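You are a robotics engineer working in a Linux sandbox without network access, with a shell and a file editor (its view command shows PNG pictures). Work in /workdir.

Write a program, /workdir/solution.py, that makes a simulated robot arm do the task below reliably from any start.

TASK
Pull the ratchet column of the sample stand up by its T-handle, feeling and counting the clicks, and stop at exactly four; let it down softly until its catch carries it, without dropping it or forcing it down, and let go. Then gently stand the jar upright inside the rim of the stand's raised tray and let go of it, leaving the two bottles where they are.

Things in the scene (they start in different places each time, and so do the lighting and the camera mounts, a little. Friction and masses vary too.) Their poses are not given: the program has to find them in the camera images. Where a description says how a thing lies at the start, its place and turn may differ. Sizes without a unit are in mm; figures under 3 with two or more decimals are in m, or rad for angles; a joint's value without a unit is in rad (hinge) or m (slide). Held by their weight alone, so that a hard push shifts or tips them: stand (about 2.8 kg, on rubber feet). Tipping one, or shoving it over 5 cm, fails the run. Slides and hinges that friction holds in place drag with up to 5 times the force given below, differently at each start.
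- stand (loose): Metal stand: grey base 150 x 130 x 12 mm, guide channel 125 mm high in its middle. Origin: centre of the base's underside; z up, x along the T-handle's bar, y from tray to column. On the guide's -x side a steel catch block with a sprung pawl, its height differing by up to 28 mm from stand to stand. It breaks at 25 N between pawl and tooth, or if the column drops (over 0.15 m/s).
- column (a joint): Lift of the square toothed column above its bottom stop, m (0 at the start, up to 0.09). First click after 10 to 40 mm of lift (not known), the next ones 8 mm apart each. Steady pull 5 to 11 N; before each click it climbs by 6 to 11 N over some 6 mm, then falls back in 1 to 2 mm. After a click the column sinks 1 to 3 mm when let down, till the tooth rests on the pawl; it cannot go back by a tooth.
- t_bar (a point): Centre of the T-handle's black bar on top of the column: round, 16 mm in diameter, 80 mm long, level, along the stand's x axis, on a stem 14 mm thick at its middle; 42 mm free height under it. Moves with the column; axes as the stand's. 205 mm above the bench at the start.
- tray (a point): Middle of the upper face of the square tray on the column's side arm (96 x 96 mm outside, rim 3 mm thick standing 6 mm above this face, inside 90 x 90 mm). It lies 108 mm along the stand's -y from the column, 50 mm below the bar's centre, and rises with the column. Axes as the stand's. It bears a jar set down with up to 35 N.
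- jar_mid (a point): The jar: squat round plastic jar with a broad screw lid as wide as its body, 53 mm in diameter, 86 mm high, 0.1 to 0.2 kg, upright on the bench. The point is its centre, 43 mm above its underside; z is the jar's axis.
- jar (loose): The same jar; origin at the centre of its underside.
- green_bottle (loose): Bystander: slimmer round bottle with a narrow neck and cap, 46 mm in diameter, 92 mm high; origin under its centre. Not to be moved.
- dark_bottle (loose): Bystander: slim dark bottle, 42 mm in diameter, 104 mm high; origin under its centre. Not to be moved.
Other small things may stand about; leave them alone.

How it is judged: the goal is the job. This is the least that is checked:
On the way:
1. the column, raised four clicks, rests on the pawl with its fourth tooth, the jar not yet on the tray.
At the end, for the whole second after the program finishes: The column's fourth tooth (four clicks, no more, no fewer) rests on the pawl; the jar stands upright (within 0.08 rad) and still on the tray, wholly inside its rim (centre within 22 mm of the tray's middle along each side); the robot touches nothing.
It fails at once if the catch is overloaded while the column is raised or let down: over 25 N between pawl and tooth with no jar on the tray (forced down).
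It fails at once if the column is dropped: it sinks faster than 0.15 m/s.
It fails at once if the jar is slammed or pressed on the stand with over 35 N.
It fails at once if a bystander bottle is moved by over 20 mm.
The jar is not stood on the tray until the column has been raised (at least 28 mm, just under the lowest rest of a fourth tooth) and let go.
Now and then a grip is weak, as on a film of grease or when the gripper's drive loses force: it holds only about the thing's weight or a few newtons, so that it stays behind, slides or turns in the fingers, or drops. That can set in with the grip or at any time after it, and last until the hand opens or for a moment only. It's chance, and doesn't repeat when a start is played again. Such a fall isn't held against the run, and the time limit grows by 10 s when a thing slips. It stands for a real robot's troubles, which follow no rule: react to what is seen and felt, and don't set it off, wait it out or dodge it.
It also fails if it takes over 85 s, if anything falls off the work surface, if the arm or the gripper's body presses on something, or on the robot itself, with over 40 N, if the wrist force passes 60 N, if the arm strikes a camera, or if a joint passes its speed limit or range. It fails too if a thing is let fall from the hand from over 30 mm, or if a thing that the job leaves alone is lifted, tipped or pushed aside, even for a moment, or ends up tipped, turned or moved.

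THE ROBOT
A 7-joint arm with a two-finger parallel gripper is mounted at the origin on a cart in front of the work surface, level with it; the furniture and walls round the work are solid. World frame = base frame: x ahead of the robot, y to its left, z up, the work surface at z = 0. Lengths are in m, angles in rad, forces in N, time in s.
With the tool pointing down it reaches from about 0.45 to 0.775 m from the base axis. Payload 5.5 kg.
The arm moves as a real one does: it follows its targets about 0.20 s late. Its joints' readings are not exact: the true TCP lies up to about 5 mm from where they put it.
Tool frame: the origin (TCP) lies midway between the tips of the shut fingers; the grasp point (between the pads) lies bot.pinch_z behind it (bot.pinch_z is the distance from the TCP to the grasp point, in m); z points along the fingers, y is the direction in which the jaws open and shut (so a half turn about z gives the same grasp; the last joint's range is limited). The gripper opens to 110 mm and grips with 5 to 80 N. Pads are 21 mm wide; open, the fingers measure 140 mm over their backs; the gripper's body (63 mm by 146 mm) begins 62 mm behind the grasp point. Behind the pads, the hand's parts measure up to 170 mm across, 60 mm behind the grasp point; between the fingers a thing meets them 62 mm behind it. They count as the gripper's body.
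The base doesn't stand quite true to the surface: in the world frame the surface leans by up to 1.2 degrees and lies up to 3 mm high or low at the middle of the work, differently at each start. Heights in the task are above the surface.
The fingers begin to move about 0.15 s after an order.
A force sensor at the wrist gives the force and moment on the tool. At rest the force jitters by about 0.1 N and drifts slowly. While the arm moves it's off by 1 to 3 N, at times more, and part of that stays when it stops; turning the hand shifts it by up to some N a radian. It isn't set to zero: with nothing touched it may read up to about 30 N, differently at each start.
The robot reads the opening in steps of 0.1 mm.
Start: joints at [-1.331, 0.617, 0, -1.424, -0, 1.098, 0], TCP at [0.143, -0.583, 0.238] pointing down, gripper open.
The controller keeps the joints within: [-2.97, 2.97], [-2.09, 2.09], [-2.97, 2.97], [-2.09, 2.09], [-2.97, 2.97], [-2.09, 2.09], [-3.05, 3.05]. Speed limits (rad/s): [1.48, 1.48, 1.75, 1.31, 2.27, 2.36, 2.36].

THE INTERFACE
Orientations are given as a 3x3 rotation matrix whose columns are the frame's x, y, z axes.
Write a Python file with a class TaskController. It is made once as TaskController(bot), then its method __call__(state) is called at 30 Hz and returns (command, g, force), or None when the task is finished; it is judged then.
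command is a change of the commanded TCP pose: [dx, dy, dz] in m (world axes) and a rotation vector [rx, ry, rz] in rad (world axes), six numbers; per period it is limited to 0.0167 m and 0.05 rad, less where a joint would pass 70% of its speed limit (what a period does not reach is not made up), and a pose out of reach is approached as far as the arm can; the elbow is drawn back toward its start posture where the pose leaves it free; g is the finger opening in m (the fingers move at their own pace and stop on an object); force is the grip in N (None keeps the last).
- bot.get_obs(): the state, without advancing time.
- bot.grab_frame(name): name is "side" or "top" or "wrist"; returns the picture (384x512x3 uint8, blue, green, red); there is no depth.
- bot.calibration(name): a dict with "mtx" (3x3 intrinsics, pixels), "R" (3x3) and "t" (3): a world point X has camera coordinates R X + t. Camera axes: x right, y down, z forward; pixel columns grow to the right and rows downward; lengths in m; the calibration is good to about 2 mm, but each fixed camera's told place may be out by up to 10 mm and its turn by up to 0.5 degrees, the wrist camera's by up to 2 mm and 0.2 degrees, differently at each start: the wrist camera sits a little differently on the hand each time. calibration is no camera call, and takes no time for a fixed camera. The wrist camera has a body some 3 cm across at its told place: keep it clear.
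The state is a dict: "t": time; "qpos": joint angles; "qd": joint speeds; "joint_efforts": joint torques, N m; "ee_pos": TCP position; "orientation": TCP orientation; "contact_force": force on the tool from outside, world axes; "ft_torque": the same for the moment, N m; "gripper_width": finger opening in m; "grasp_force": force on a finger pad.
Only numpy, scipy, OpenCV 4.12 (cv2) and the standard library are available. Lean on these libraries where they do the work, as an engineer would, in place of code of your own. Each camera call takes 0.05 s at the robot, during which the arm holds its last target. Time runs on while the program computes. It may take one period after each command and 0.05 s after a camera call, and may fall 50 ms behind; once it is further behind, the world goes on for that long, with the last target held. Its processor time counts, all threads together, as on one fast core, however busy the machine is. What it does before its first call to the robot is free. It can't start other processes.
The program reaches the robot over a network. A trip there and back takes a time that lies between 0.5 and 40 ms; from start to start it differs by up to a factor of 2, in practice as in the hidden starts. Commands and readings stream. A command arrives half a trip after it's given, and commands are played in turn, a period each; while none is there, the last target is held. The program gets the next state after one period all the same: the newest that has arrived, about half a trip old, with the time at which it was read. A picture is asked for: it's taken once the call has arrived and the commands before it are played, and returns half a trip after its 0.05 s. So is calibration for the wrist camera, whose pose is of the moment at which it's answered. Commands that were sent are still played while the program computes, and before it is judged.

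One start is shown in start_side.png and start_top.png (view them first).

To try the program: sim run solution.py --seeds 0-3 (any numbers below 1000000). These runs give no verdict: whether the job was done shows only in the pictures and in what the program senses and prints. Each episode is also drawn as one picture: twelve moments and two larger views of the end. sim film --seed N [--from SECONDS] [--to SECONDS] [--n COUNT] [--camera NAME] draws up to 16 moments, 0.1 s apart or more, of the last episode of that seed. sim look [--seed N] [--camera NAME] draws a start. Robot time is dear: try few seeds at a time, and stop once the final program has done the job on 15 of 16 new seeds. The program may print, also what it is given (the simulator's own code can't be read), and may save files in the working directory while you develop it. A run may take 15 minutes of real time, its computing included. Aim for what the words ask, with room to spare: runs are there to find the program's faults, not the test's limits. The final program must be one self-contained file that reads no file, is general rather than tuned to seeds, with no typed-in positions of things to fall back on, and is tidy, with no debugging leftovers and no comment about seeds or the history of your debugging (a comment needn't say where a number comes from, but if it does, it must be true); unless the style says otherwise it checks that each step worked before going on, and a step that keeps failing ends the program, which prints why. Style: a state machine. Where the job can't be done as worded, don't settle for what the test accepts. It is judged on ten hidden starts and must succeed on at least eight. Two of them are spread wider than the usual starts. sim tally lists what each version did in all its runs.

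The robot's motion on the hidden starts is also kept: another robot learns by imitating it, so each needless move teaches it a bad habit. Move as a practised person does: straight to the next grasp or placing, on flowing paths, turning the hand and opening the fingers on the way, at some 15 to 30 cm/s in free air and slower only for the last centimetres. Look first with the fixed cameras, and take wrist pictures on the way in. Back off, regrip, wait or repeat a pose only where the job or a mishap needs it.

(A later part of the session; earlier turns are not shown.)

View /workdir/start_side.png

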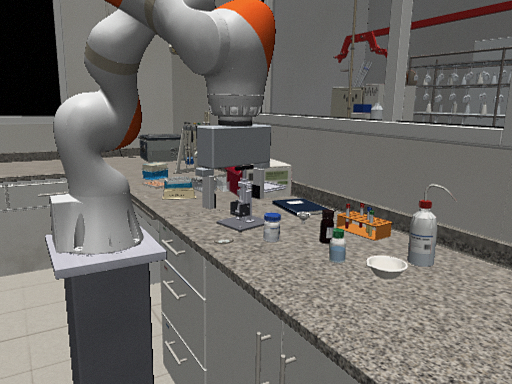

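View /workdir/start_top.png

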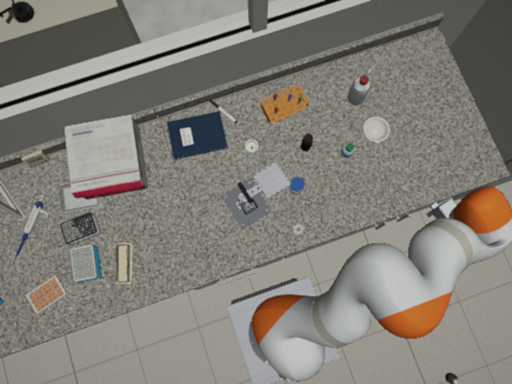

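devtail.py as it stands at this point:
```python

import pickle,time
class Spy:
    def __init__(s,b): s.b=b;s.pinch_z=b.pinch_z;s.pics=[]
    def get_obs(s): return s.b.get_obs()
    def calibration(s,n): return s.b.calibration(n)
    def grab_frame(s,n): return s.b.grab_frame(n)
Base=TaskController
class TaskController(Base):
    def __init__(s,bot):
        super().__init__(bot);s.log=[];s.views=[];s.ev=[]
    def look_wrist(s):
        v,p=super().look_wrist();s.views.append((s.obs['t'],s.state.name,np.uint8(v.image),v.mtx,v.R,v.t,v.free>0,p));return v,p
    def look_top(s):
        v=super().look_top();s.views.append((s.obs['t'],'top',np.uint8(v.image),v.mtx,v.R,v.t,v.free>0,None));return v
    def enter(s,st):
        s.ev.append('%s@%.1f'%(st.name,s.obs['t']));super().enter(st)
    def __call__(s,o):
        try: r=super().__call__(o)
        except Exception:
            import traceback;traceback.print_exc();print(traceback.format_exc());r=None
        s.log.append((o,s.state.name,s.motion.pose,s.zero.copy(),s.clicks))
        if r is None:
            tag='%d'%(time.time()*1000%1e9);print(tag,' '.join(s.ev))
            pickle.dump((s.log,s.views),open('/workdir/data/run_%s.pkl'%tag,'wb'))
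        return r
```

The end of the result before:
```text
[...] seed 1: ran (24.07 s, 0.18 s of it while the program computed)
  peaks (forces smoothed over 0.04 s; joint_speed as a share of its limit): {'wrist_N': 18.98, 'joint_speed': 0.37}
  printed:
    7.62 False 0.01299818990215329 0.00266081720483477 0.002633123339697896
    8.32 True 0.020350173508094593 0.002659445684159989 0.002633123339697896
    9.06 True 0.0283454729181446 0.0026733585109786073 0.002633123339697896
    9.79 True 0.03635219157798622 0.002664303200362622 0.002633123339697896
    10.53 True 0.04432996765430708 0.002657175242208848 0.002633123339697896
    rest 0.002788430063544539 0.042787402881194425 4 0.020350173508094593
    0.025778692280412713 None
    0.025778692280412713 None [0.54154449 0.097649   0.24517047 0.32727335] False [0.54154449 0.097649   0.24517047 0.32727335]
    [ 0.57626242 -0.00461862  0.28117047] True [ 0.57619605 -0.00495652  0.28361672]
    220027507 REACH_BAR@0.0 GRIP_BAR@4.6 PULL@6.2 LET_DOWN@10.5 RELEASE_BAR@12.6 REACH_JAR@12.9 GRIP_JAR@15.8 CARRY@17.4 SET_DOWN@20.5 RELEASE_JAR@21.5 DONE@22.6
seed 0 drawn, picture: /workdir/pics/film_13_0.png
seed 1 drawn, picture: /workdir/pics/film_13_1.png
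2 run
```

```bash
cd /workdir; cat > tr.py <<'E'
import pickle,sys,numpy as np,cv2
log,views=pickle.load(open('data/run_%s.pkl'%sys.argv[1],'rb'))
t0,t1=float(sys.argv[2]),float(sys.argv[3]);step=int(sys.argv[4]) if len(sys.argv)>4 else 1
for o,st,p,z,n in [l for l in log if t0<=l[0]['t']<=t1][::step]:
    g=o['ee_pos']-.0125*o['orientation'][:,2];f=o['contact_force']-z
    print('%.2f %-8s z%.2f lag %5.1f %5.1f %5.2f f %5.1f %5.1f %5.1f w%.1f g%.0f n%d'%(o['t'],st[:8],g[2]*1e3,*((p[:3]-g)*1e3),*f,o['gripper_width']*1e3,o['grasp_force'],n))
E
cat > sheet.py <<'E'
import pickle,sys,numpy as np,cv2
log,views=pickle.load(open('data/run_%s.pkl'%sys.argv[1],'rb'))
t0=float(sys.argv[2]) if len(sys.argv)>2 else 0
I=[]
for t,st,im,*_,free,p in views:
    if t<t0: continue
    im=im.copy();cs,_=cv2.findContours(np.uint8(free),cv2.RETR_LIST,cv2.CHAIN_APPROX_SIMPLE);cv2.drawContours(im,cs,-1,(0,255,0),1)
    cv2.putText(im,'%.1f %s'%(t,st),(5,20),0,.6,(0,255,255),2);I.append(im)
I=I[:16]
while len(I)%4:I.append(I[0]*0)
cv2.imwrite('t.png',np.vstack([np.hstack(I[i:i+4]) for i in range(0,len(I),4)]))
E
python3 tr.py 220027507 5.3 13; python3 tr.py 220027507 20 22;  python3 tr.py 220031431 5.3 6.6; python3 sheet.py 220031431
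```

View /workdir/t.png

```text
5.32 GRIP_BAR z230.23 lag  -0.1  -0.0 -18.23 f   0.3  -5.1  -1.6 w50.0 g0 n0
5.35 GRIP_BAR z227.85 lag  -0.1  -0.0 -18.12 f   0.6  -5.9  -2.2 w50.0 g0 n0
5.38 GRIP_BAR z225.37 lag  -0.1  -0.0 -17.69 f   0.5  -5.5  -3.2 w50.0 g0 n0
5.42 GRIP_BAR z222.86 lag  -0.0  -0.0 -16.99 f   1.0  -5.2  -3.4 w50.0 g0 n0
5.45 GRIP_BAR z220.37 lag  -0.1  -0.0 -16.04 f   1.3  -4.9  -2.9 w50.0 g0 n0
5.48 GRIP_BAR z217.90 lag  -0.0  -0.0 -14.83 f   0.9  -4.5  -2.6 w50.0 g0 n0
5.52 GRIP_BAR z215.52 lag  -0.0   0.0 -13.43 f   0.8  -4.8  -1.8 w50.0 g0 n0
5.55 GRIP_BAR z213.26 lag  -0.0   0.0 -11.90 f   1.7  -5.1  -2.2 w50.0 g0 n0
5.58 GRIP_BAR z211.14 lag  -0.0  -0.0 -10.26 f   1.3  -4.5  -3.0 w50.0 g0 n0
5.62 GRIP_BAR z209.21 lag   0.0  -0.0 -8.63 f   0.6  -4.2  -3.0 w50.0 g0 n0
5.65 GRIP_BAR z207.50 lag  -0.0  -0.0 -7.07 f   1.4  -4.8  -3.6 w50.0 g0 n0
5.68 GRIP_BAR z205.99 lag   0.0  -0.0 -5.61 f   1.0  -4.7  -3.4 w50.0 g0 n0
5.72 GRIP_BAR z204.72 lag   0.0  -0.0 -4.34 f   0.5  -4.8  -3.6 w50.0 g0 n0
5.75 GRIP_BAR z203.67 lag   0.0  -0.0 -3.28 f   1.1  -3.9  -3.1 w50.0 g0 n0
5.78 GRIP_BAR z202.83 lag   0.0   0.0 -2.45 f   0.2  -0.1   0.2 w50.0 g0 n0
5.82 GRIP_BAR z202.20 lag   0.0  -0.0 -1.82 f  -0.2  -0.3   0.2 w50.0 g0 n0
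5.85 GRIP_BAR z201.71 lag   0.0   0.0 -1.33 f   0.0  -0.2   0.4 w50.0 g0 n0
5.88 GRIP_BAR z201.35 lag   0.0   0.0 -0.97 f  -0.2  -0.2   0.2 w50.0 g0 n0
5.92 GRIP_BAR z201.08 lag   0.0   0.0 -0.70 f  -0.2  -0.1   0.1 w50.0 g0 n0
5.95 GRIP_BAR z200.90 lag   0.0   0.0 -0.51 f  -0.1   0.2   0.0 w50.0 g0 n0
5.98 GRIP_BAR z200.76 lag   0.0   0.0 -0.38 f  -0.3  -0.2   0.3 w45.2 g0 n0
6.02 GRIP_BAR z200.64 lag   0.0  -0.0 -0.26 f   0.2   0.2   0.1 w35.8 g0 n0
6.05 GRIP_BAR z200.57 lag   0.0  -0.0 -0.19 f   0.3   0.0   0.3 w24.1 g0 n0
6.08 GRIP_BAR z200.50 lag   0.0   0.0 -0.12 f  -0.2   1.1   1.7 w15.0 g60 n0
6.12 GRIP_BAR z200.50 lag   0.0  -0.0 -0.12 f  -0.6   0.8   2.7 w15.0 g60 n0
6.15 PULL     z200.51 lag   0.0  -0.0 -0.08 f  -0.8   0.6   3.2 w15.0 g60 n0
6.25 PULL     z200.50 lag  -0.0  -0.0  0.01 f  -1.0   0.6   4.0 w15.0 g60 n0
6.28 PULL     z200.49 lag  -0.0  -0.0  0.16 f  -1.1   0.5   3.8 w15.0 g60 n0
6.32 PULL     z200.49 lag  -0.0  -0.1  0.33 f  -1.2   0.3   3.8 w15.0 g60 n0
6.35 PULL     z200.51 lag  -0.0  -0.0  0.54 f  -1.0   0.2   3.3 w15.0 g60 n0
6.38 PULL     z200.53 lag  -0.0  -0.0  0.79 f  -0.9   0.6   2.2 w15.0 g60 n0
6.42 PULL     z200.53 lag   0.0  -0.0  1.10 f  -0.3   0.5   0.5 w15.0 g60 n0
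6.45 PULL     z200.56 lag   0.0  -0.0  1.42 f   0.1   0.5  -2.0 w15.0 g60 n0
6.48 PULL     z200.60 lag   0.1  -0.0  1.78 f   0.9   0.7  -5.4 w15.0 g60 n0
6.52 PULL     z200.66 lag   0.1   0.0  2.12 f   1.5   0.7  -9.2 w15.0 g60 n0
6.55 PULL     z200.76 lag   0.1   0.0  2.42 f   2.3   1.2  -9.1 w15.0 g60 n0
6.58 PULL     z200.93 lag   0.2   0.0  2.65 f   2.1   0.9  -9.0 w15.0 g60 n0
6.62 PULL     z201.21 lag   0.2   0.0  2.77 f   2.3   1.0  -9.2 w15.0 g60 n0
6.65 PULL     z201.49 lag   0.2   0.0  2.90 f   2.4   0.7  -9.0 w15.0 g60 n0
6.68 PULL     z201.81 lag   0.2   0.0  2.98 f   2.0   0.5  -9.2 w15.0 g60 n0
6.72 PULL     z202.14 lag   0.2   0.1  3.04 f   1.9   0.2  -8.8 w15.0 g60 n0
6.75 PULL     z202.51 lag   0.2   0.1  3.08 f   2.5   0.8  -8.8 w15.0 g60 n0
6.78 PULL     z202.87 lag   0.2   0.0  3.11 f   1.8   0.7  -9.2 w15.0 g60 n0
6.82 PULL     z203.24 lag   0.2   0.1  3.15 f   2.2   0.7  -9.6 w15.0 g60 n0
6.85 PULL     z203.63 lag   0.2   0.1  3.16 f   2.1   0.8  -9.2 w15.0 g60 n0
6.88 PULL     z204.01 lag   0.3   0.1  3.17 f   2.2   0.7  -9.2 w15.0 g60 n0
6.92 PULL     z204.39 lag   0.3   0.1  3.19 f   1.4   0.7  -9.3 w15.0 g60 n0
6.95 PULL     z204.80 lag   0.2   0.1  3.18 f   1.5   0.6  -9.0 w15.0 g60 n0
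6.98 PULL     z205.19 lag   0.3   0.1  3.19 f   1.7   0.2  -9.2 w15.0 g60 n0
7.02 PULL     z205.59 lag   0.2   0.1  3.19 f   1.9   0.2  -8.9 w15.0 g60 n0
7.05 PULL     z205.98 lag   0.3   0.1  3.21 f   2.0   0.0  -9.4 w15.0 g60 n0
7.08 PULL     z206.38 lag   0.3   0.1  3.20 f   1.5   0.1  -8.7 w15.0 g60 n0
7.12 PULL     z206.77 lag   0.2   0.1  3.21 f   0.9   0.6  -8.7 w15.0 g60 n0
7.15 PULL     z207.17 lag   0.3   0.1  3.22 f   1.3   0.5  -8.9 w15.0 g60 n0
7.18 PULL     z207.56 lag   0.2   0.1  3.22 f   0.8   0.0  -9.5 w15.0 g60 n0
7.22 PULL     z207.97 lag   0.2   0.1  3.21 f   1.3   0.3  -9.2 w15.0 g60 n0
7.25 PULL     z208.37 lag   0.2   0.1  3.22 f   1.0  -0.2  -9.1 w15.0 g60 n0
7.28 PULL     z208.76 lag   0.2   0.1  3.22 f   1.4  -0.6  -9.3 w15.0 g60 n0
7.32 PULL     z209.16 lag   0.2   0.1  3.23 f   1.0  -0.5  -8.8 w15.0 g60 n0
7.35 PULL     z209.55 lag   0.2   0.1  3.23 f   0.6  -0.5  -8.9 w15.0 g60 n0
7.38 PULL     z209.95 lag   0.2   0.0  3.23 f   0.9  -0.3  -8.9 w15.0 g60 n0
7.42 PULL     z210.35 lag   0.2   0.0  3.23 f   1.0  -0.3  -9.1 w15.0 g60 n0
7.45 PULL     z210.76 lag   0.2   0.1  3.22 f   1.4  -0.1  -8.6 w15.0 g60 n0
7.48 PULL     z211.16 lag   0.2   0.1  3.22 f   1.2  -0.1  -8.9 w15.0 g60 n0
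7.52 PULL     z211.56 lag   0.2   0.1  3.22 f   1.0  -0.1  -8.8 w15.0 g60 n0
7.55 PULL     z211.96 lag   0.2   0.1  3.22 f   1.1  -0.4  -9.0 w15.0 g60 n0
7.58 PULL     z212.36 lag   0.2   0.1  3.22 f   1.1  -0.2  -8.9 w15.0 g60 n0
7.62 PULL     z212.75 lag   0.2   0.1  3.23 f   1.0   0.0  -9.4 w15.0 g60 n0
7.72 PULL     z214.01 lag   0.2   0.1  2.38 f   2.2  -0.1 -12.6 w15.0 g60 n0
7.76 PULL     z214.26 lag   0.3   0.1  2.53 f   2.8  -0.4 -15.3 w15.0 g60 n0
7.79 PULL     z214.44 lag   0.3   0.1  2.74 f   2.8  -0.1 -15.4 w15.0 g60 n0
7.83 PULL     z214.68 lag   0.3   0.1  2.90 f   3.0   0.8 -15.2 w15.0 g60 n0
7.86 PULL     z214.95 lag   0.4   0.1  3.04 f   3.1   0.3 -16.0 w15.0 g60 n0
7.89 PULL     z215.26 lag   0.4   0.1  3.13 f   3.2   0.3 -16.0 w15.0 g60 n0
7.92 PULL     z215.57 lag   0.4   0.1  3.22 f   2.9  -0.0 -15.7 w15.0 g60 n0
7.96 PULL     z215.91 lag   0.4   0.1  3.28 f   3.2   0.3 -16.0 w15.0 g60 n0
7.99 PULL     z216.26 lag   0.4   0.1  3.32 f   2.9   0.4 -15.3 w15.0 g60 n0
8.03 PULL     z216.64 lag   0.4   0.1  3.35 f   2.5   0.8 -15.9 w15.0 g60 n0
8.06 PULL     z216.99 lag   0.5   0.1  3.40 f   2.1   0.9 -15.8 w15.0 g60 n0
8.09 PULL     z217.38 lag   0.5   0.1  3.40 f   2.3   0.3 -15.9 w15.0 g60 n0
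8.12 PULL     z217.76 lag   0.5   0.1  3.42 f   2.7   0.2 -16.1 w15.0 g60 n0
8.16 PULL     z218.16 lag   0.5   0.1  3.42 f   2.6   0.4 -16.3 w15.0 g60 n0
8.19 PULL     z218.54 lag   0.5   0.1  3.45 f   1.9   0.7 -16.5 w15.0 g60 n0
8.22 PULL     z218.92 lag   0.5   0.1  3.46 f   1.6   0.2 -16.2 w15.0 g60 n0
8.26 PULL     z219.31 lag   0.5   0.1  3.47 f   1.5  -0.0 -16.3 w15.0 g60 n0
8.29 PULL     z219.71 lag   0.5   0.1  3.47 f   1.1   0.3 -15.9 w15.0 g60 n0
8.32 PULL     z220.10 lag   0.4   0.1  3.48 f   0.5   0.0 -11.4 w15.0 g60 n1
8.43 PULL     z221.47 lag   0.4   0.1  2.52 f  -0.7  -0.6  -8.8 w15.0 g60 n1
8.46 PULL     z221.81 lag   0.3   0.1  2.58 f  -0.5  -0.4 -10.5 w15.0 g60 n1
8.49 PULL     z222.07 lag   0.3   0.1  2.72 f   0.3  -0.1 -13.4 w15.0 g60 n1
8.53 PULL     z222.28 lag   0.4   0.1  2.91 f   0.6  -0.1 -15.9 w15.0 g60 n1
8.56 PULL     z222.49 lag   0.4   0.1  3.09 f   0.8  -0.2 -16.0 w15.0 g60 n1
8.59 PULL     z222.78 lag   0.4   0.1  3.20 f   1.0   0.1 -16.0 w15.0 g60 n1
8.62 PULL     z223.08 lag   0.4   0.1  3.30 f   1.4  -0.0 -15.9 w15.0 g60 n1
8.66 PULL     z223.44 lag   0.4   0.1  3.34 f   0.8  -0.1 -16.1 w15.0 g60 n1
8.69 PULL     z223.81 lag   0.4   0.1  3.37 f   1.1  -0.2 -16.2 w15.0 g60 n1
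8.72 PULL     z224.16 lag   0.4   0.1  3.42 f   1.4  -0.1 -16.1 w15.0 g60 n1
8.76 PULL     z224.55 lag   0.4   0.1  3.43 f   1.6  -0.1 -16.0 w15.0 g60 n1
8.79 PULL     z224.94 lag   0.4   0.1  3.44 f   1.6   0.1 -16.2 w15.0 g60 n1
8.82 PULL     z225.32 lag   0.4   0.1  3.47 f   1.5  -0.4 -16.1 w15.0 g60 n1
8.86 PULL     z225.71 lag   0.4   0.1  3.48 f   1.3  -0.5 -16.0 w15.0 g60 n1
8.89 PULL     z226.12 lag   0.4   0.1  3.46 f   1.3  -0.5 -16.4 w15.0 g60 n1
8.93 PULL     z226.51 lag   0.4   0.1  3.48 f   0.9   0.0 -16.4 w15.0 g60 n1
8.96 PULL     z226.91 lag   0.4   0.1  3.48 f   1.1   0.0 -16.4 w15.0 g60 n1
8.99 PULL     z227.30 lag   0.4   0.1  3.49 f   1.4  -0.0 -16.5 w15.0 g60 n1
9.03 PULL     z227.72 lag   0.4   0.1  3.46 f   1.5  -0.3 -16.6 w15.0 g60 n1
9.06 PULL     z228.10 lag   0.4   0.1  3.49 f   1.1  -0.5 -11.9 w15.0 g60 n2
9.16 PULL     z229.47 lag   0.3   0.1  2.52 f  -0.3  -0.5  -8.6 w15.0 g60 n2
9.19 PULL     z229.82 lag   0.3   0.1  2.57 f   0.1  -0.5 -10.2 w15.0 g60 n2
9.22 PULL     z230.06 lag   0.3   0.1  2.73 f   0.9  -0.2 -13.1 w15.0 g60 n2
9.26 PULL     z230.27 lag   0.4   0.1  2.92 f   1.2   0.0 -15.5 w15.0 g60 n2
9.29 PULL     z230.50 lag   0.4   0.1  3.08 f   1.3   0.6 -15.8 w15.0 g60 n2
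9.32 PULL     z230.77 lag   0.4   0.1  3.21 f   1.2   0.1 -15.7 w15.0 g60 n2
9.36 PULL     z231.11 lag   0.4   0.1  3.28 f   1.4  -0.2 -15.8 w15.0 g60 n2
9.39 PULL     z231.46 lag   0.4   0.1  3.33 f   1.3   0.1 -16.2 w15.0 g60 n2
9.43 PULL     z231.82 lag   0.4   0.1  3.37 f   1.3   0.3 -16.1 w15.0 g60 n2
9.46 PULL     z232.18 lag   0.4   0.1  3.40 f   1.6   0.2 -16.5 w15.0 g60 n2
9.49 PULL     z232.57 lag   0.4   0.1  3.41 f   1.5   0.3 -16.4 w15.0 g60 n2
9.53 PULL     z232.94 lag   0.4   0.1  3.44 f   1.4  -0.1 -16.2 w15.0 g60 n2
9.56 PULL     z233.32 lag   0.4   0.1  3.46 f   2.0   0.3 -15.8 w15.0 g60 n2
9.59 PULL     z233.71 lag   0.4   0.1  3.48 f   1.6   0.3 -15.9 w15.0 g60 n2
9.62 PULL     z234.11 lag   0.4   0.1  3.47 f   1.6  -0.2 -15.7 w15.0 g60 n2
9.66 PULL     z234.49 lag   0.4   0.1  3.49 f   1.4  -0.3 -16.0 w15.0 g60 n2
9.69 PULL     z234.92 lag   0.4   0.1  3.47 f   2.2   0.1 -16.0 w15.0 g60 n2
9.72 PULL     z235.28 lag   0.4   0.1  3.50 f   1.9  -0.3 -16.4 w15.0 g60 n2
9.76 PULL     z235.68 lag   0.4   0.1  3.50 f   1.6  -0.0 -15.9 w15.0 g60 n2
9.79 PULL     z236.10 lag   0.4   0.1  3.48 f   0.8  -0.7 -11.0 w15.0 g60 n3
9.89 PULL     z237.48 lag   0.3   0.1  2.51 f  -0.2  -0.6  -8.7 w15.0 g60 n3
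9.93 PULL     z237.80 lag   0.3   0.1  2.58 f  -0.5  -0.3 -10.5 w15.0 g60 n3
9.96 PULL     z238.04 lag   0.3   0.1  2.74 f   0.0  -0.3 -13.2 w15.0 g60 n3
9.99 PULL     z238.28 lag   0.3   0.1  2.90 f   0.6  -0.2 -16.1 w15.0 g60 n3
10.03 PULL     z238.48 lag   0.4   0.1  3.10 f   1.2  -0.1 -16.0 w15.0 g60 n3
10.06 PULL     z238.78 lag   0.4   0.1  3.21 f   1.5   0.1 -15.7 w15.0 g60 n3
10.09 PULL     z239.09 lag   0.4   0.1  3.29 f   1.8   0.1 -15.9 w15.0 g60 n3
10.12 PULL     z239.44 lag   0.4   0.1  3.34 f   1.6   0.0 -15.5 w15.0 g60 n3
10.16 PULL     z239.79 lag   0.4   0.1  3.39 f   1.4  -0.2 -15.6 w15.0 g60 n3
10.19 PULL     z240.17 lag   0.4   0.1  3.41 f   1.6   0.4 -15.6 w15.0 g60 n3
10.22 PULL     z240.54 lag   0.4   0.1  3.44 f   1.7  -0.1 -15.9 w15.0 g60 n3
10.26 PULL     z240.94 lag   0.4   0.1  3.45 f   1.9  -0.0 -15.8 w15.0 g60 n3
10.29 PULL     z241.32 lag   0.4   0.1  3.46 f   2.2  -0.4 -16.0 w15.0 g60 n3
10.32 PULL     z241.70 lag   0.4   0.1  3.49 f   1.9  -0.3 -15.9 w15.0 g60 n3
10.36 PULL     z242.10 lag   0.4   0.1  3.48 f   1.7  -0.0 -16.0 w15.0 g60 n3
10.39 PULL     z242.52 lag   0.4   0.1  3.47 f   1.5  -0.0 -16.4 w15.0 g60 n3
10.43 PULL     z242.87 lag   0.4   0.1  3.51 f   1.4   0.1 -16.0 w15.0 g60 n3
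10.46 PULL     z243.28 lag   0.4   0.1  3.50 f   1.5   0.2 -16.1 w15.0 g60 n3
10.49 PULL     z243.68 lag   0.4   0.1  3.50 f   1.6  -0.1 -16.4 w15.0 g60 n3
10.53 LET_DOWN z244.08 lag   0.4   0.1  3.10 f   0.5  -0.5 -11.5 w15.0 g60 n4
10.63 LET_DOWN z245.56 lag   0.3   0.1  1.62 f  -0.3  -0.3  -9.3 w15.0 g60 n4
10.67 LET_DOWN z245.85 lag   0.3   0.1  1.33 f  -0.4  -0.2 -11.0 w15.0 g60 n4
10.70 LET_DOWN z246.09 lag   0.3   0.1  1.10 f   0.2  -0.2 -13.1 w15.0 g60 n4
10.73 LET_DOWN z246.18 lag   0.4   0.1  1.00 f   0.6  -0.2 -15.1 w15.0 g60 n4
10.77 LET_DOWN z246.29 lag   0.4   0.1  0.89 f   0.9  -0.1 -15.8 w15.0 g60 n4
10.80 LET_DOWN z246.36 lag   0.4   0.1  0.82 f   0.7   0.1 -15.6 w15.0 g60 n4
10.83 LET_DOWN z246.42 lag   0.4   0.1  0.77 f   1.0  -0.1 -15.8 w15.0 g60 n4
10.87 LET_DOWN z246.47 lag   0.4   0.1  0.71 f   0.8   0.1 -15.8 w15.0 g60 n4
10.90 LET_DOWN z246.52 lag   0.4   0.1  0.53 f   1.2   0.0 -15.4 w15.0 g60 n4
10.93 LET_DOWN z246.56 lag   0.4   0.1  0.36 f   0.9  -0.1 -15.6 w15.0 g60 n4
10.97 LET_DOWN z246.56 lag   0.4   0.1  0.22 f   1.1   0.1 -15.8 w15.0 g60 n4
11.00 LET_DOWN z246.55 lag   0.4   0.1  0.10 f   1.1  -0.2 -15.9 w15.0 g60 n4
11.03 LET_DOWN z246.54 lag   0.4   0.1 -0.03 f   1.1   0.2 -14.7 w15.0 g60 n4
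11.07 LET_DOWN z246.55 lag   0.4   0.1 -0.17 f   0.8  -0.0 -13.3 w15.0 g60 n4
11.10 LET_DOWN z246.52 lag   0.3   0.1 -0.27 f   0.6  -0.1 -11.3 w15.0 g60 n4
11.13 LET_DOWN z246.51 lag   0.3   0.1 -0.39 f   0.2  -0.1  -9.8 w15.0 g60 n4
11.17 LET_DOWN z246.46 lag   0.3   0.1 -0.48 f   0.2  -0.5  -8.9 w15.0 g60 n4
11.20 LET_DOWN z246.38 lag   0.3   0.1 -0.53 f  -0.3  -0.3  -7.5 w15.0 g60 n4
11.23 LET_DOWN z246.30 lag   0.3   0.1 -0.59 f  -0.8  -0.5  -6.0 w15.0 g60 n4
11.27 LET_DOWN z246.24 lag   0.3   0.1 -0.66 f  -1.1  -0.5  -4.8 w15.0 g60 n4
11.30 LET_DOWN z246.17 lag   0.2   0.1 -0.72 f  -1.6  -0.4  -4.0 w15.0 g60 n4
11.33 LET_DOWN z246.07 lag   0.2   0.1 -0.75 f  -1.6  -0.3  -3.9 w15.0 g60 n4
11.37 LET_DOWN z245.97 lag   0.2   0.1 -0.79 f  -1.3  -0.4  -3.8 w15.0 g60 n4
11.40 LET_DOWN z245.82 lag   0.2   0.1 -0.77 f  -1.4  -0.6  -3.9 w15.0 g60 n4
11.43 LET_DOWN z245.69 lag   0.2   0.1 -0.77 f  -1.9  -0.6  -3.9 w15.0 g60 n4
11.47 LET_DOWN z245.56 lag   0.2   0.1 -0.77 f  -1.2  -0.6  -3.9 w15.0 g60 n4
11.50 LET_DOWN z245.44 lag   0.2   0.0 -0.79 f  -1.6  -0.6  -3.8 w15.0 g60 n4
11.53 LET_DOWN z245.31 lag   0.2   0.0 -0.79 f  -1.4  -0.9  -3.6 w15.0 g60 n4
11.57 LET_DOWN z245.17 lag   0.2   0.0 -0.78 f  -1.6  -0.6  -4.0 w15.0 g60 n4
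11.60 LET_DOWN z245.03 lag   0.2   0.0 -0.78 f  -1.6  -0.3  -3.6 w15.0 g60 n4
11.63 LET_DOWN z244.92 lag   0.1   0.0 -0.80 f  -1.6  -0.4  -3.6 w15.0 g60 n4
11.67 LET_DOWN z244.76 lag   0.2   0.0 -0.78 f  -1.5  -0.8  -4.0 w15.0 g60 n4
11.70 LET_DOWN z244.65 lag   0.1   0.0 -0.80 f  -1.5  -0.6  -3.9 w15.0 g60 n4
11.73 LET_DOWN z244.52 lag   0.1   0.0 -0.80 f  -1.2  -0.5  -3.9 w15.0 g60 n4
11.77 LET_DOWN z244.39 lag   0.1  -0.0 -0.80 f  -1.0  -0.4  -3.6 w15.0 g60 n4
11.80 LET_DOWN z244.27 lag   0.1   0.0 -0.82 f  -1.1  -0.3  -3.8 w15.0 g60 n4
11.83 LET_DOWN z244.13 lag   0.1   0.0 -0.81 f  -1.1  -0.3  -3.5 w15.0 g60 n4
11.87 LET_DOWN z243.97 lag   0.2   0.0 -0.79 f  -1.2  -0.3  -3.6 w15.0 g60 n4
11.90 LET_DOWN z243.87 lag   0.1   0.0 -0.82 f  -1.1  -0.0  -3.4 w15.0 g60 n4
11.93 LET_DOWN z243.74 lag   0.2   0.0 -0.82 f  -0.7  -0.4  -3.5 w15.0 g60 n4
11.97 LET_DOWN z243.58 lag   0.2   0.0 -0.80 f  -0.6  -0.6  -3.6 w15.0 g60 n4
12.00 LET_DOWN z243.45 lag   0.2  -0.0 -0.80 f  -0.5  -0.7  -4.0 w15.0 g60 n4
12.03 LET_DOWN z243.35 lag   0.2   0.0 -0.83 f  -0.4  -0.4  -3.6 w15.0 g60 n4
12.07 LET_DOWN z243.20 lag   0.2   0.0 -0.81 f  -1.0  -0.6  -0.4 w15.0 g60 n4
12.10 LET_DOWN z243.14 lag   0.1   0.0 -0.89 f  -1.6  -0.3   1.9 w15.0 g60 n4
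12.13 LET_DOWN z243.09 lag   0.1   0.0 -0.84 f  -2.4  -0.6   4.4 w15.0 g60 n4
12.17 LET_DOWN z243.03 lag   0.1   0.0 -0.78 f  -2.9  -0.6   6.7 w15.0 g60 n4
12.20 LET_DOWN z242.95 lag   0.1   0.0 -0.70 f  -3.2  -0.5   8.9 w15.0 g60 n4
12.23 LET_DOWN z242.89 lag   0.1   0.0 -0.64 f  -3.9  -0.7  11.2 w15.0 g60 n4
12.27 LET_DOWN z242.89 lag   0.0   0.0 -0.64 f  -4.1  -0.8  12.5 w15.0 g60 n4
12.30 LET_DOWN z242.83 lag   0.0   0.0 -0.58 f  -4.4  -0.6  14.2 w15.0 g60 n4
12.33 LET_DOWN z242.80 lag   0.0  -0.0 -0.55 f  -4.6  -1.2  14.9 w15.0 g60 n4
12.37 LET_DOWN z242.78 lag   0.0   0.0 -0.53 f  -4.9  -1.0  15.4 w15.0 g60 n4
12.40 LET_DOWN z242.76 lag   0.0  -0.0 -0.51 f  -4.9  -1.2  16.1 w15.0 g60 n4
12.43 LET_DOWN z242.76 lag  -0.0  -0.0 -0.51 f  -5.0  -1.3  16.3 w15.0 g60 n4
12.47 LET_DOWN z242.77 lag  -0.0  -0.0 -0.52 f  -5.0  -1.0  16.7 w15.0 g60 n4
12.50 LET_DOWN z242.75 lag  -0.0   0.0 -0.50 f  -5.0  -0.9  16.7 w15.0 g60 n4
12.53 LET_DOWN z242.73 lag  -0.0  -0.0 -0.48 f  -5.2  -1.1  16.7 w15.0 g60 n4
12.57 LET_DOWN z242.74 lag  -0.0   0.0 -0.49 f  -5.1  -1.1  17.0 w15.0 g60 n4
12.60 LET_DOWN z242.73 lag  -0.0  -0.0 -0.48 f  -5.2  -1.2  17.2 w15.0 g60 n4
12.63 RELEASE_ z242.74 lag  -0.0  -0.0 -0.49 f  -5.3  -1.1  17.3 w15.0 g60 n4
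12.67 RELEASE_ z242.76 lag  -0.0  -0.0 -0.51 f  -5.3  -1.0  17.1 w15.0 g60 n4
12.70 RELEASE_ z242.74 lag  -0.0   0.0 -0.49 f  -5.2  -1.1  17.3 w15.0 g60 n4
12.73 RELEASE_ z242.74 lag  -0.0   0.0 -0.49 f  -5.3  -1.1  17.3 w15.0 g60 n4
12.77 RELEASE_ z242.74 lag  -0.0  -0.0 -0.49 f  -5.3  -1.2  17.3 w15.0 g60 n4
12.80 RELEASE_ z242.74 lag  -0.0  -0.0 -0.49 f  -5.1  -1.0  17.3 w15.0 g60 n4
12.83 RELEASE_ z242.58 lag  -0.0  -0.0 -0.33 f  -0.3  -0.4  -0.1 w19.7 g0 n4
12.87 REACH_JA z242.42 lag  -0.0   0.0 -0.14 f   0.6  -0.2  -0.0 w29.1 g0 n4
12.97 REACH_JA z242.27 lag   0.0  -0.0  0.16 f   0.5  -0.1   0.4 w47.4 g0 n4
13.00 REACH_JA z242.28 lag  -0.0   0.0  0.57 f   0.5  -0.3   0.4 w48.7 g0 n4
20.01 CARRY    z283.02 lag  -0.2   1.3 -4.45 f   0.2  -0.2  -0.8 w51.9 g30 n4
20.04 CARRY    z282.76 lag  -0.1   1.0 -5.63 f  -0.2  -0.2  -0.5 w51.9 g30 n4
20.07 CARRY    z282.36 lag  -0.1   0.7 -6.81 f  -0.3  -0.4  -0.6 w51.9 g30 n4
20.11 CARRY    z281.81 lag  -0.1   0.5 -7.94 f   0.1  -0.1  -0.8 w51.9 g30 n4
20.14 CARRY    z281.12 lag  -0.0   0.4 -8.99 f   0.1  -0.3  -0.3 w51.9 g30 n4
20.18 CARRY    z280.26 lag  -0.0   0.2 -9.88 f   0.1  -0.0   0.0 w51.9 g30 n4
20.21 CARRY    z279.22 lag  -0.0   0.2 -10.54 f   0.2   0.2  -0.3 w51.9 g30 n4
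20.24 CARRY    z278.03 lag  -0.0   0.1 -10.97 f   0.4  -0.0  -0.6 w51.9 g30 n4
20.27 CARRY    z276.72 lag  -0.0   0.1 -11.13 f   0.5   0.3  -0.7 w51.9 g30 n4
20.31 CARRY    z275.29 lag  -0.0   0.1 -11.02 f   0.3  -0.6  -1.3 w51.9 g30 n4
20.34 CARRY    z273.78 lag  -0.0   0.1 -10.63 f   0.6  -0.5  -0.9 w51.9 g30 n4
20.38 CARRY    z272.26 lag  -0.0   0.1 -10.03 f   0.6  -0.9  -0.7 w51.9 g30 n4
20.41 CARRY    z270.71 lag   0.0   0.0 -9.19 f   0.1  -0.3  -1.4 w51.9 g30 n4
20.44 CARRY    z269.21 lag   0.0   0.0 -8.20 f   1.2   0.2  -1.9 w51.9 g30 n4
20.48 CARRY    z267.78 lag   0.0   0.0 -7.11 f   0.7  -0.7  -1.7 w51.9 g30 n4
20.51 CARRY    z266.45 lag   0.0   0.0 -5.96 f   1.0  -0.2  -1.0 w51.9 g30 n4
20.54 SET_DOWN z265.25 lag   0.0   0.0 -5.04 f  -0.0   0.1   0.7 w51.9 g30 n4
20.57 SET_DOWN z264.21 lag   0.0   0.0 -4.22 f  -0.6  -0.7  -0.0 w51.9 g30 n4
20.61 SET_DOWN z263.30 lag   0.1   0.0 -3.51 f  -0.8  -1.1  -0.2 w51.9 g30 n4
20.64 SET_DOWN z262.58 lag   0.1   0.0 -2.99 f  -0.7  -0.2   0.1 w51.9 g30 n4
20.68 SET_DOWN z261.99 lag   0.1   0.0 -2.60 f  -0.5  -0.4   0.5 w51.9 g30 n4
20.71 SET_DOWN z261.46 lag   0.1   0.0 -2.26 f  -0.1  -0.4   0.3 w51.9 g30 n4
20.74 SET_DOWN z261.04 lag   0.0   0.0 -2.05 f  -0.6  -0.4   0.4 w51.9 g30 n4
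20.77 SET_DOWN z260.66 lag   0.0   0.0 -1.87 f  -0.5  -0.3   0.4 w51.9 g30 n4
20.81 SET_DOWN z260.33 lag   0.0   0.0 -1.74 f  -0.6  -0.6   0.5 w51.9 g30 n4
20.84 SET_DOWN z260.05 lag   0.0   0.0 -1.66 f  -0.4  -0.5   0.6 w51.9 g30 n4
20.88 SET_DOWN z259.78 lag   0.0   0.0 -1.59 f  -0.8  -0.8   0.0 w51.9 g30 n4
20.91 SET_DOWN z259.54 lag   0.0   0.0 -1.54 f  -0.8  -0.8   0.1 w51.9 g30 n4
20.94 SET_DOWN z259.30 lag   0.0   0.0 -1.51 f  -0.4  -0.3   0.1 w51.9 g30 n4
20.98 SET_DOWN z259.07 lag   0.0   0.0 -1.48 f  -0.2  -0.3   0.3 w51.9 g30 n4
21.01 SET_DOWN z258.86 lag   0.0   0.0 -1.47 f  -0.3  -0.0   0.4 w51.9 g30 n4
21.04 SET_DOWN z258.64 lag   0.0   0.0 -1.45 f  -0.6  -0.4   0.7 w51.9 g30 n4
21.07 SET_DOWN z258.41 lag   0.1   0.0 -1.42 f  -0.6  -0.8   2.5 w51.9 g30 n4
21.11 SET_DOWN z258.29 lag  -0.0   0.0 -1.30 f  -0.2  -1.3   6.3 w51.8 g30 n4
21.14 SET_DOWN z258.21 lag  -0.1   0.1 -1.22 f  -0.5  -1.6   8.4 w51.8 g30 n4
21.18 SET_DOWN z258.13 lag  -0.1   0.1 -1.13 f  -0.6  -1.6  10.9 w51.8 g30 n4
21.21 SET_DOWN z258.00 lag  -0.2   0.1 -1.01 f  -1.0  -2.0  13.7 w51.8 g30 n4
21.24 SET_DOWN z257.92 lag  -0.2   0.1 -0.92 f  -0.9  -2.3  15.5 w51.8 g30 n4
21.27 SET_DOWN z257.86 lag  -0.3   0.1 -0.87 f  -1.3  -2.0  16.9 w51.8 g30 n4
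21.31 SET_DOWN z257.84 lag  -0.3   0.1 -0.85 f  -1.5  -2.4  17.9 w51.8 g30 n4
21.34 SET_DOWN z257.78 lag  -0.3   0.1 -0.79 f  -1.8  -2.2  18.3 w51.8 g30 n4
21.38 SET_DOWN z257.78 lag  -0.3   0.1 -0.78 f  -1.8  -2.6  19.1 w51.8 g30 n4
21.41 SET_DOWN z257.78 lag  -0.3   0.2 -0.79 f  -1.7  -2.4  19.3 w51.8 g30 n4
21.44 SET_DOWN z257.75 lag  -0.3   0.1 -0.76 f  -2.1  -2.4  19.8 w51.8 g30 n4
21.48 SET_DOWN z257.72 lag  -0.3   0.2 -0.73 f  -1.8  -2.2  20.1 w51.8 g30 n4
21.51 RELEASE_ z257.72 lag  -0.3   0.2 -0.73 f  -2.0  -2.6  20.1 w51.8 g30 n4
21.54 RELEASE_ z257.73 lag  -0.3   0.2 -0.74 f  -2.0  -2.5  20.3 w51.8 g30 n4
21.57 RELEASE_ z257.73 lag  -0.3   0.2 -0.74 f  -2.2  -2.5  20.3 w51.8 g30 n4
21.61 RELEASE_ z257.72 lag  -0.3   0.2 -0.73 f  -2.2  -2.6  20.7 w51.8 g30 n4
21.64 RELEASE_ z257.72 lag  -0.3   0.2 -0.73 f  -1.9  -2.3  20.7 w51.8 g30 n4
21.68 RELEASE_ z257.71 lag  -0.3   0.2 -0.72 f  -2.1  -2.5  20.4 w51.8 g30 n4
21.71 RELEASE_ z257.47 lag  -0.2   0.1 -0.47 f  -0.5  -0.2   1.7 w56.6 g0 n4
21.74 RELEASE_ z257.21 lag  -0.1   0.1 -0.20 f  -0.8  -0.4   1.3 w66.1 g0 n4
21.77 RELEASE_ z257.07 lag  -0.0   0.0  0.09 f  -0.2  -0.3   1.4 w73.0 g0 n4
21.81 RELEASE_ z257.03 lag  -0.0   0.0  0.50 f  -0.2  -0.4   1.9 w76.6 g0 n4
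21.84 RELEASE_ z257.00 lag   0.0   0.0  1.24 f  -0.5  -0.1   1.7 w78.4 g0 n4
21.88 RELEASE_ z257.03 lag   0.0   0.0  2.35 f  -0.2  -0.3   1.6 w79.2 g0 n4
21.91 RELEASE_ z257.04 lag   0.0   0.0  3.95 f  -0.4  -0.4   1.4 w79.5 g0 n4
21.94 RELEASE_ z257.15 lag   0.0  -0.0  5.96 f  -0.2  -0.4   1.3 w79.8 g0 n4
21.98 RELEASE_ z257.37 lag   0.0   0.0  8.39 f  -0.5  -0.4   1.0 w79.9 g0 n4
5.31 GRIP_BAR z238.59 lag  -0.1  -0.0 -16.23 f   2.9   5.0 -10.1 w50.0 g0 n0
5.34 GRIP_BAR z236.74 lag  -0.1  -0.0 -16.97 f   2.5   5.6  -9.0 w50.0 g0 n0
5.38 GRIP_BAR z234.70 lag  -0.1  -0.1 -17.40 f   2.4   6.0  -9.2 w50.0 g0 n0
5.41 GRIP_BAR z232.52 lag  -0.1  -0.0 -17.52 f   1.9   6.5 -10.2 w50.0 g0 n0
5.44 GRIP_BAR z230.21 lag  -0.1  -0.0 -17.31 f   2.1   5.7  -8.9 w50.0 g0 n0
5.47 GRIP_BAR z227.85 lag  -0.0  -0.1 -16.79 f   2.3   5.6  -9.3 w50.0 g0 n0
5.51 GRIP_BAR z225.42 lag  -0.1  -0.0 -15.95 f   2.1   4.9  -9.1 w50.0 g0 n0
5.54 GRIP_BAR z223.03 lag  -0.0  -0.0 -14.87 f   2.5   5.7  -9.0 w50.0 g0 n0
5.58 GRIP_BAR z220.69 lag  -0.0  -0.0 -13.55 f   2.1   5.7  -9.4 w50.0 g0 n0
5.61 GRIP_BAR z218.42 lag  -0.0  -0.0 -12.05 f   2.6   6.2  -9.5 w50.0 g0 n0
5.64 GRIP_BAR z216.30 lag  -0.0  -0.1 -10.46 f   1.8   5.6 -10.0 w50.0 g0 n0
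5.67 GRIP_BAR z214.36 lag  -0.0  -0.0 -8.84 f   3.2   5.7  -9.4 w50.0 g0 n0
5.71 GRIP_BAR z212.62 lag   0.0  -0.0 -7.26 f   2.9   4.7  -9.5 w50.0 g0 n0
5.74 GRIP_BAR z211.09 lag   0.0  -0.0 -5.80 f   3.0   5.3  -9.2 w50.0 g0 n0
5.78 GRIP_BAR z209.77 lag   0.0  -0.0 -4.49 f   2.6   5.1  -9.6 w50.0 g0 n0
5.81 GRIP_BAR z208.72 lag   0.0  -0.0 -3.43 f   2.8   5.8  -9.9 w50.0 g0 n0
5.84 GRIP_BAR z207.85 lag   0.0  -0.0 -2.57 f   0.1   0.0  -0.6 w50.0 g0 n0
5.88 GRIP_BAR z207.14 lag   0.1  -0.0 -1.86 f  -0.1  -0.1   0.2 w50.0 g0 n0
5.91 GRIP_BAR z206.64 lag   0.0   0.0 -1.36 f  -0.1   0.1   0.0 w50.0 g0 n0
5.94 GRIP_BAR z206.27 lag   0.0  -0.0 -0.98 f   0.0   0.1   0.1 w50.0 g0 n0
5.97 GRIP_BAR z205.99 lag   0.0  -0.0 -0.71 f  -0.1   0.0   0.3 w50.0 g0 n0
6.01 GRIP_BAR z205.79 lag   0.0  -0.0 -0.51 f  -0.2   0.3   0.1 w50.0 g0 n0
6.04 GRIP_BAR z205.65 lag   0.0  -0.0 -0.36 f   0.0  -0.0   0.1 w45.2 g0 n0
6.08 GRIP_BAR z205.54 lag   0.0   0.0 -0.25 f  -0.2   0.1   0.1 w35.8 g0 n0
6.11 GRIP_BAR z205.49 lag   0.0  -0.0 -0.20 f  -0.1   0.0   0.1 w24.1 g0 n0
6.14 GRIP_BAR z205.39 lag   0.0  -0.0 -0.11 f   0.0   1.1   1.0 w15.0 g60 n0
6.17 GRIP_BAR z205.42 lag  -0.0  -0.1 -0.13 f  -0.3   0.7   1.8 w15.0 g60 n0
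6.21 RELEASE_ z205.40 lag  -0.0  -0.1 -0.12 f  -0.5   0.7   2.1 w15.0 g60 n0
6.31 RELEASE_ z205.40 lag  -0.0  -0.1 -0.12 f  -0.8   0.6   2.7 w15.0 g60 n0
6.34 RELEASE_ z205.40 lag  -0.0  -0.1 -0.12 f  -0.5   0.5   2.9 w15.0 g60 n0
6.38 RELEASE_ z205.41 lag  -0.0  -0.1 -0.12 f  -0.5   0.7   2.9 w15.0 g60 n0
6.41 RELEASE_ z205.38 lag  -0.0  -0.1 -0.10 f  -0.7   0.6   3.1 w15.0 g60 n0
6.44 RELEASE_ z205.40 lag  -0.0  -0.1 -0.11 f  -0.8   0.7   3.1 w15.0 g60 n0
6.47 RELEASE_ z205.36 lag  -0.0  -0.0 -0.07 f  -0.5   0.3   0.0 w19.7 g0 n0
6.51 REACH_JA z205.33 lag  -0.0  -0.0 -0.03 f  -0.5  -0.1  -0.2 w29.1 g0 n0
```

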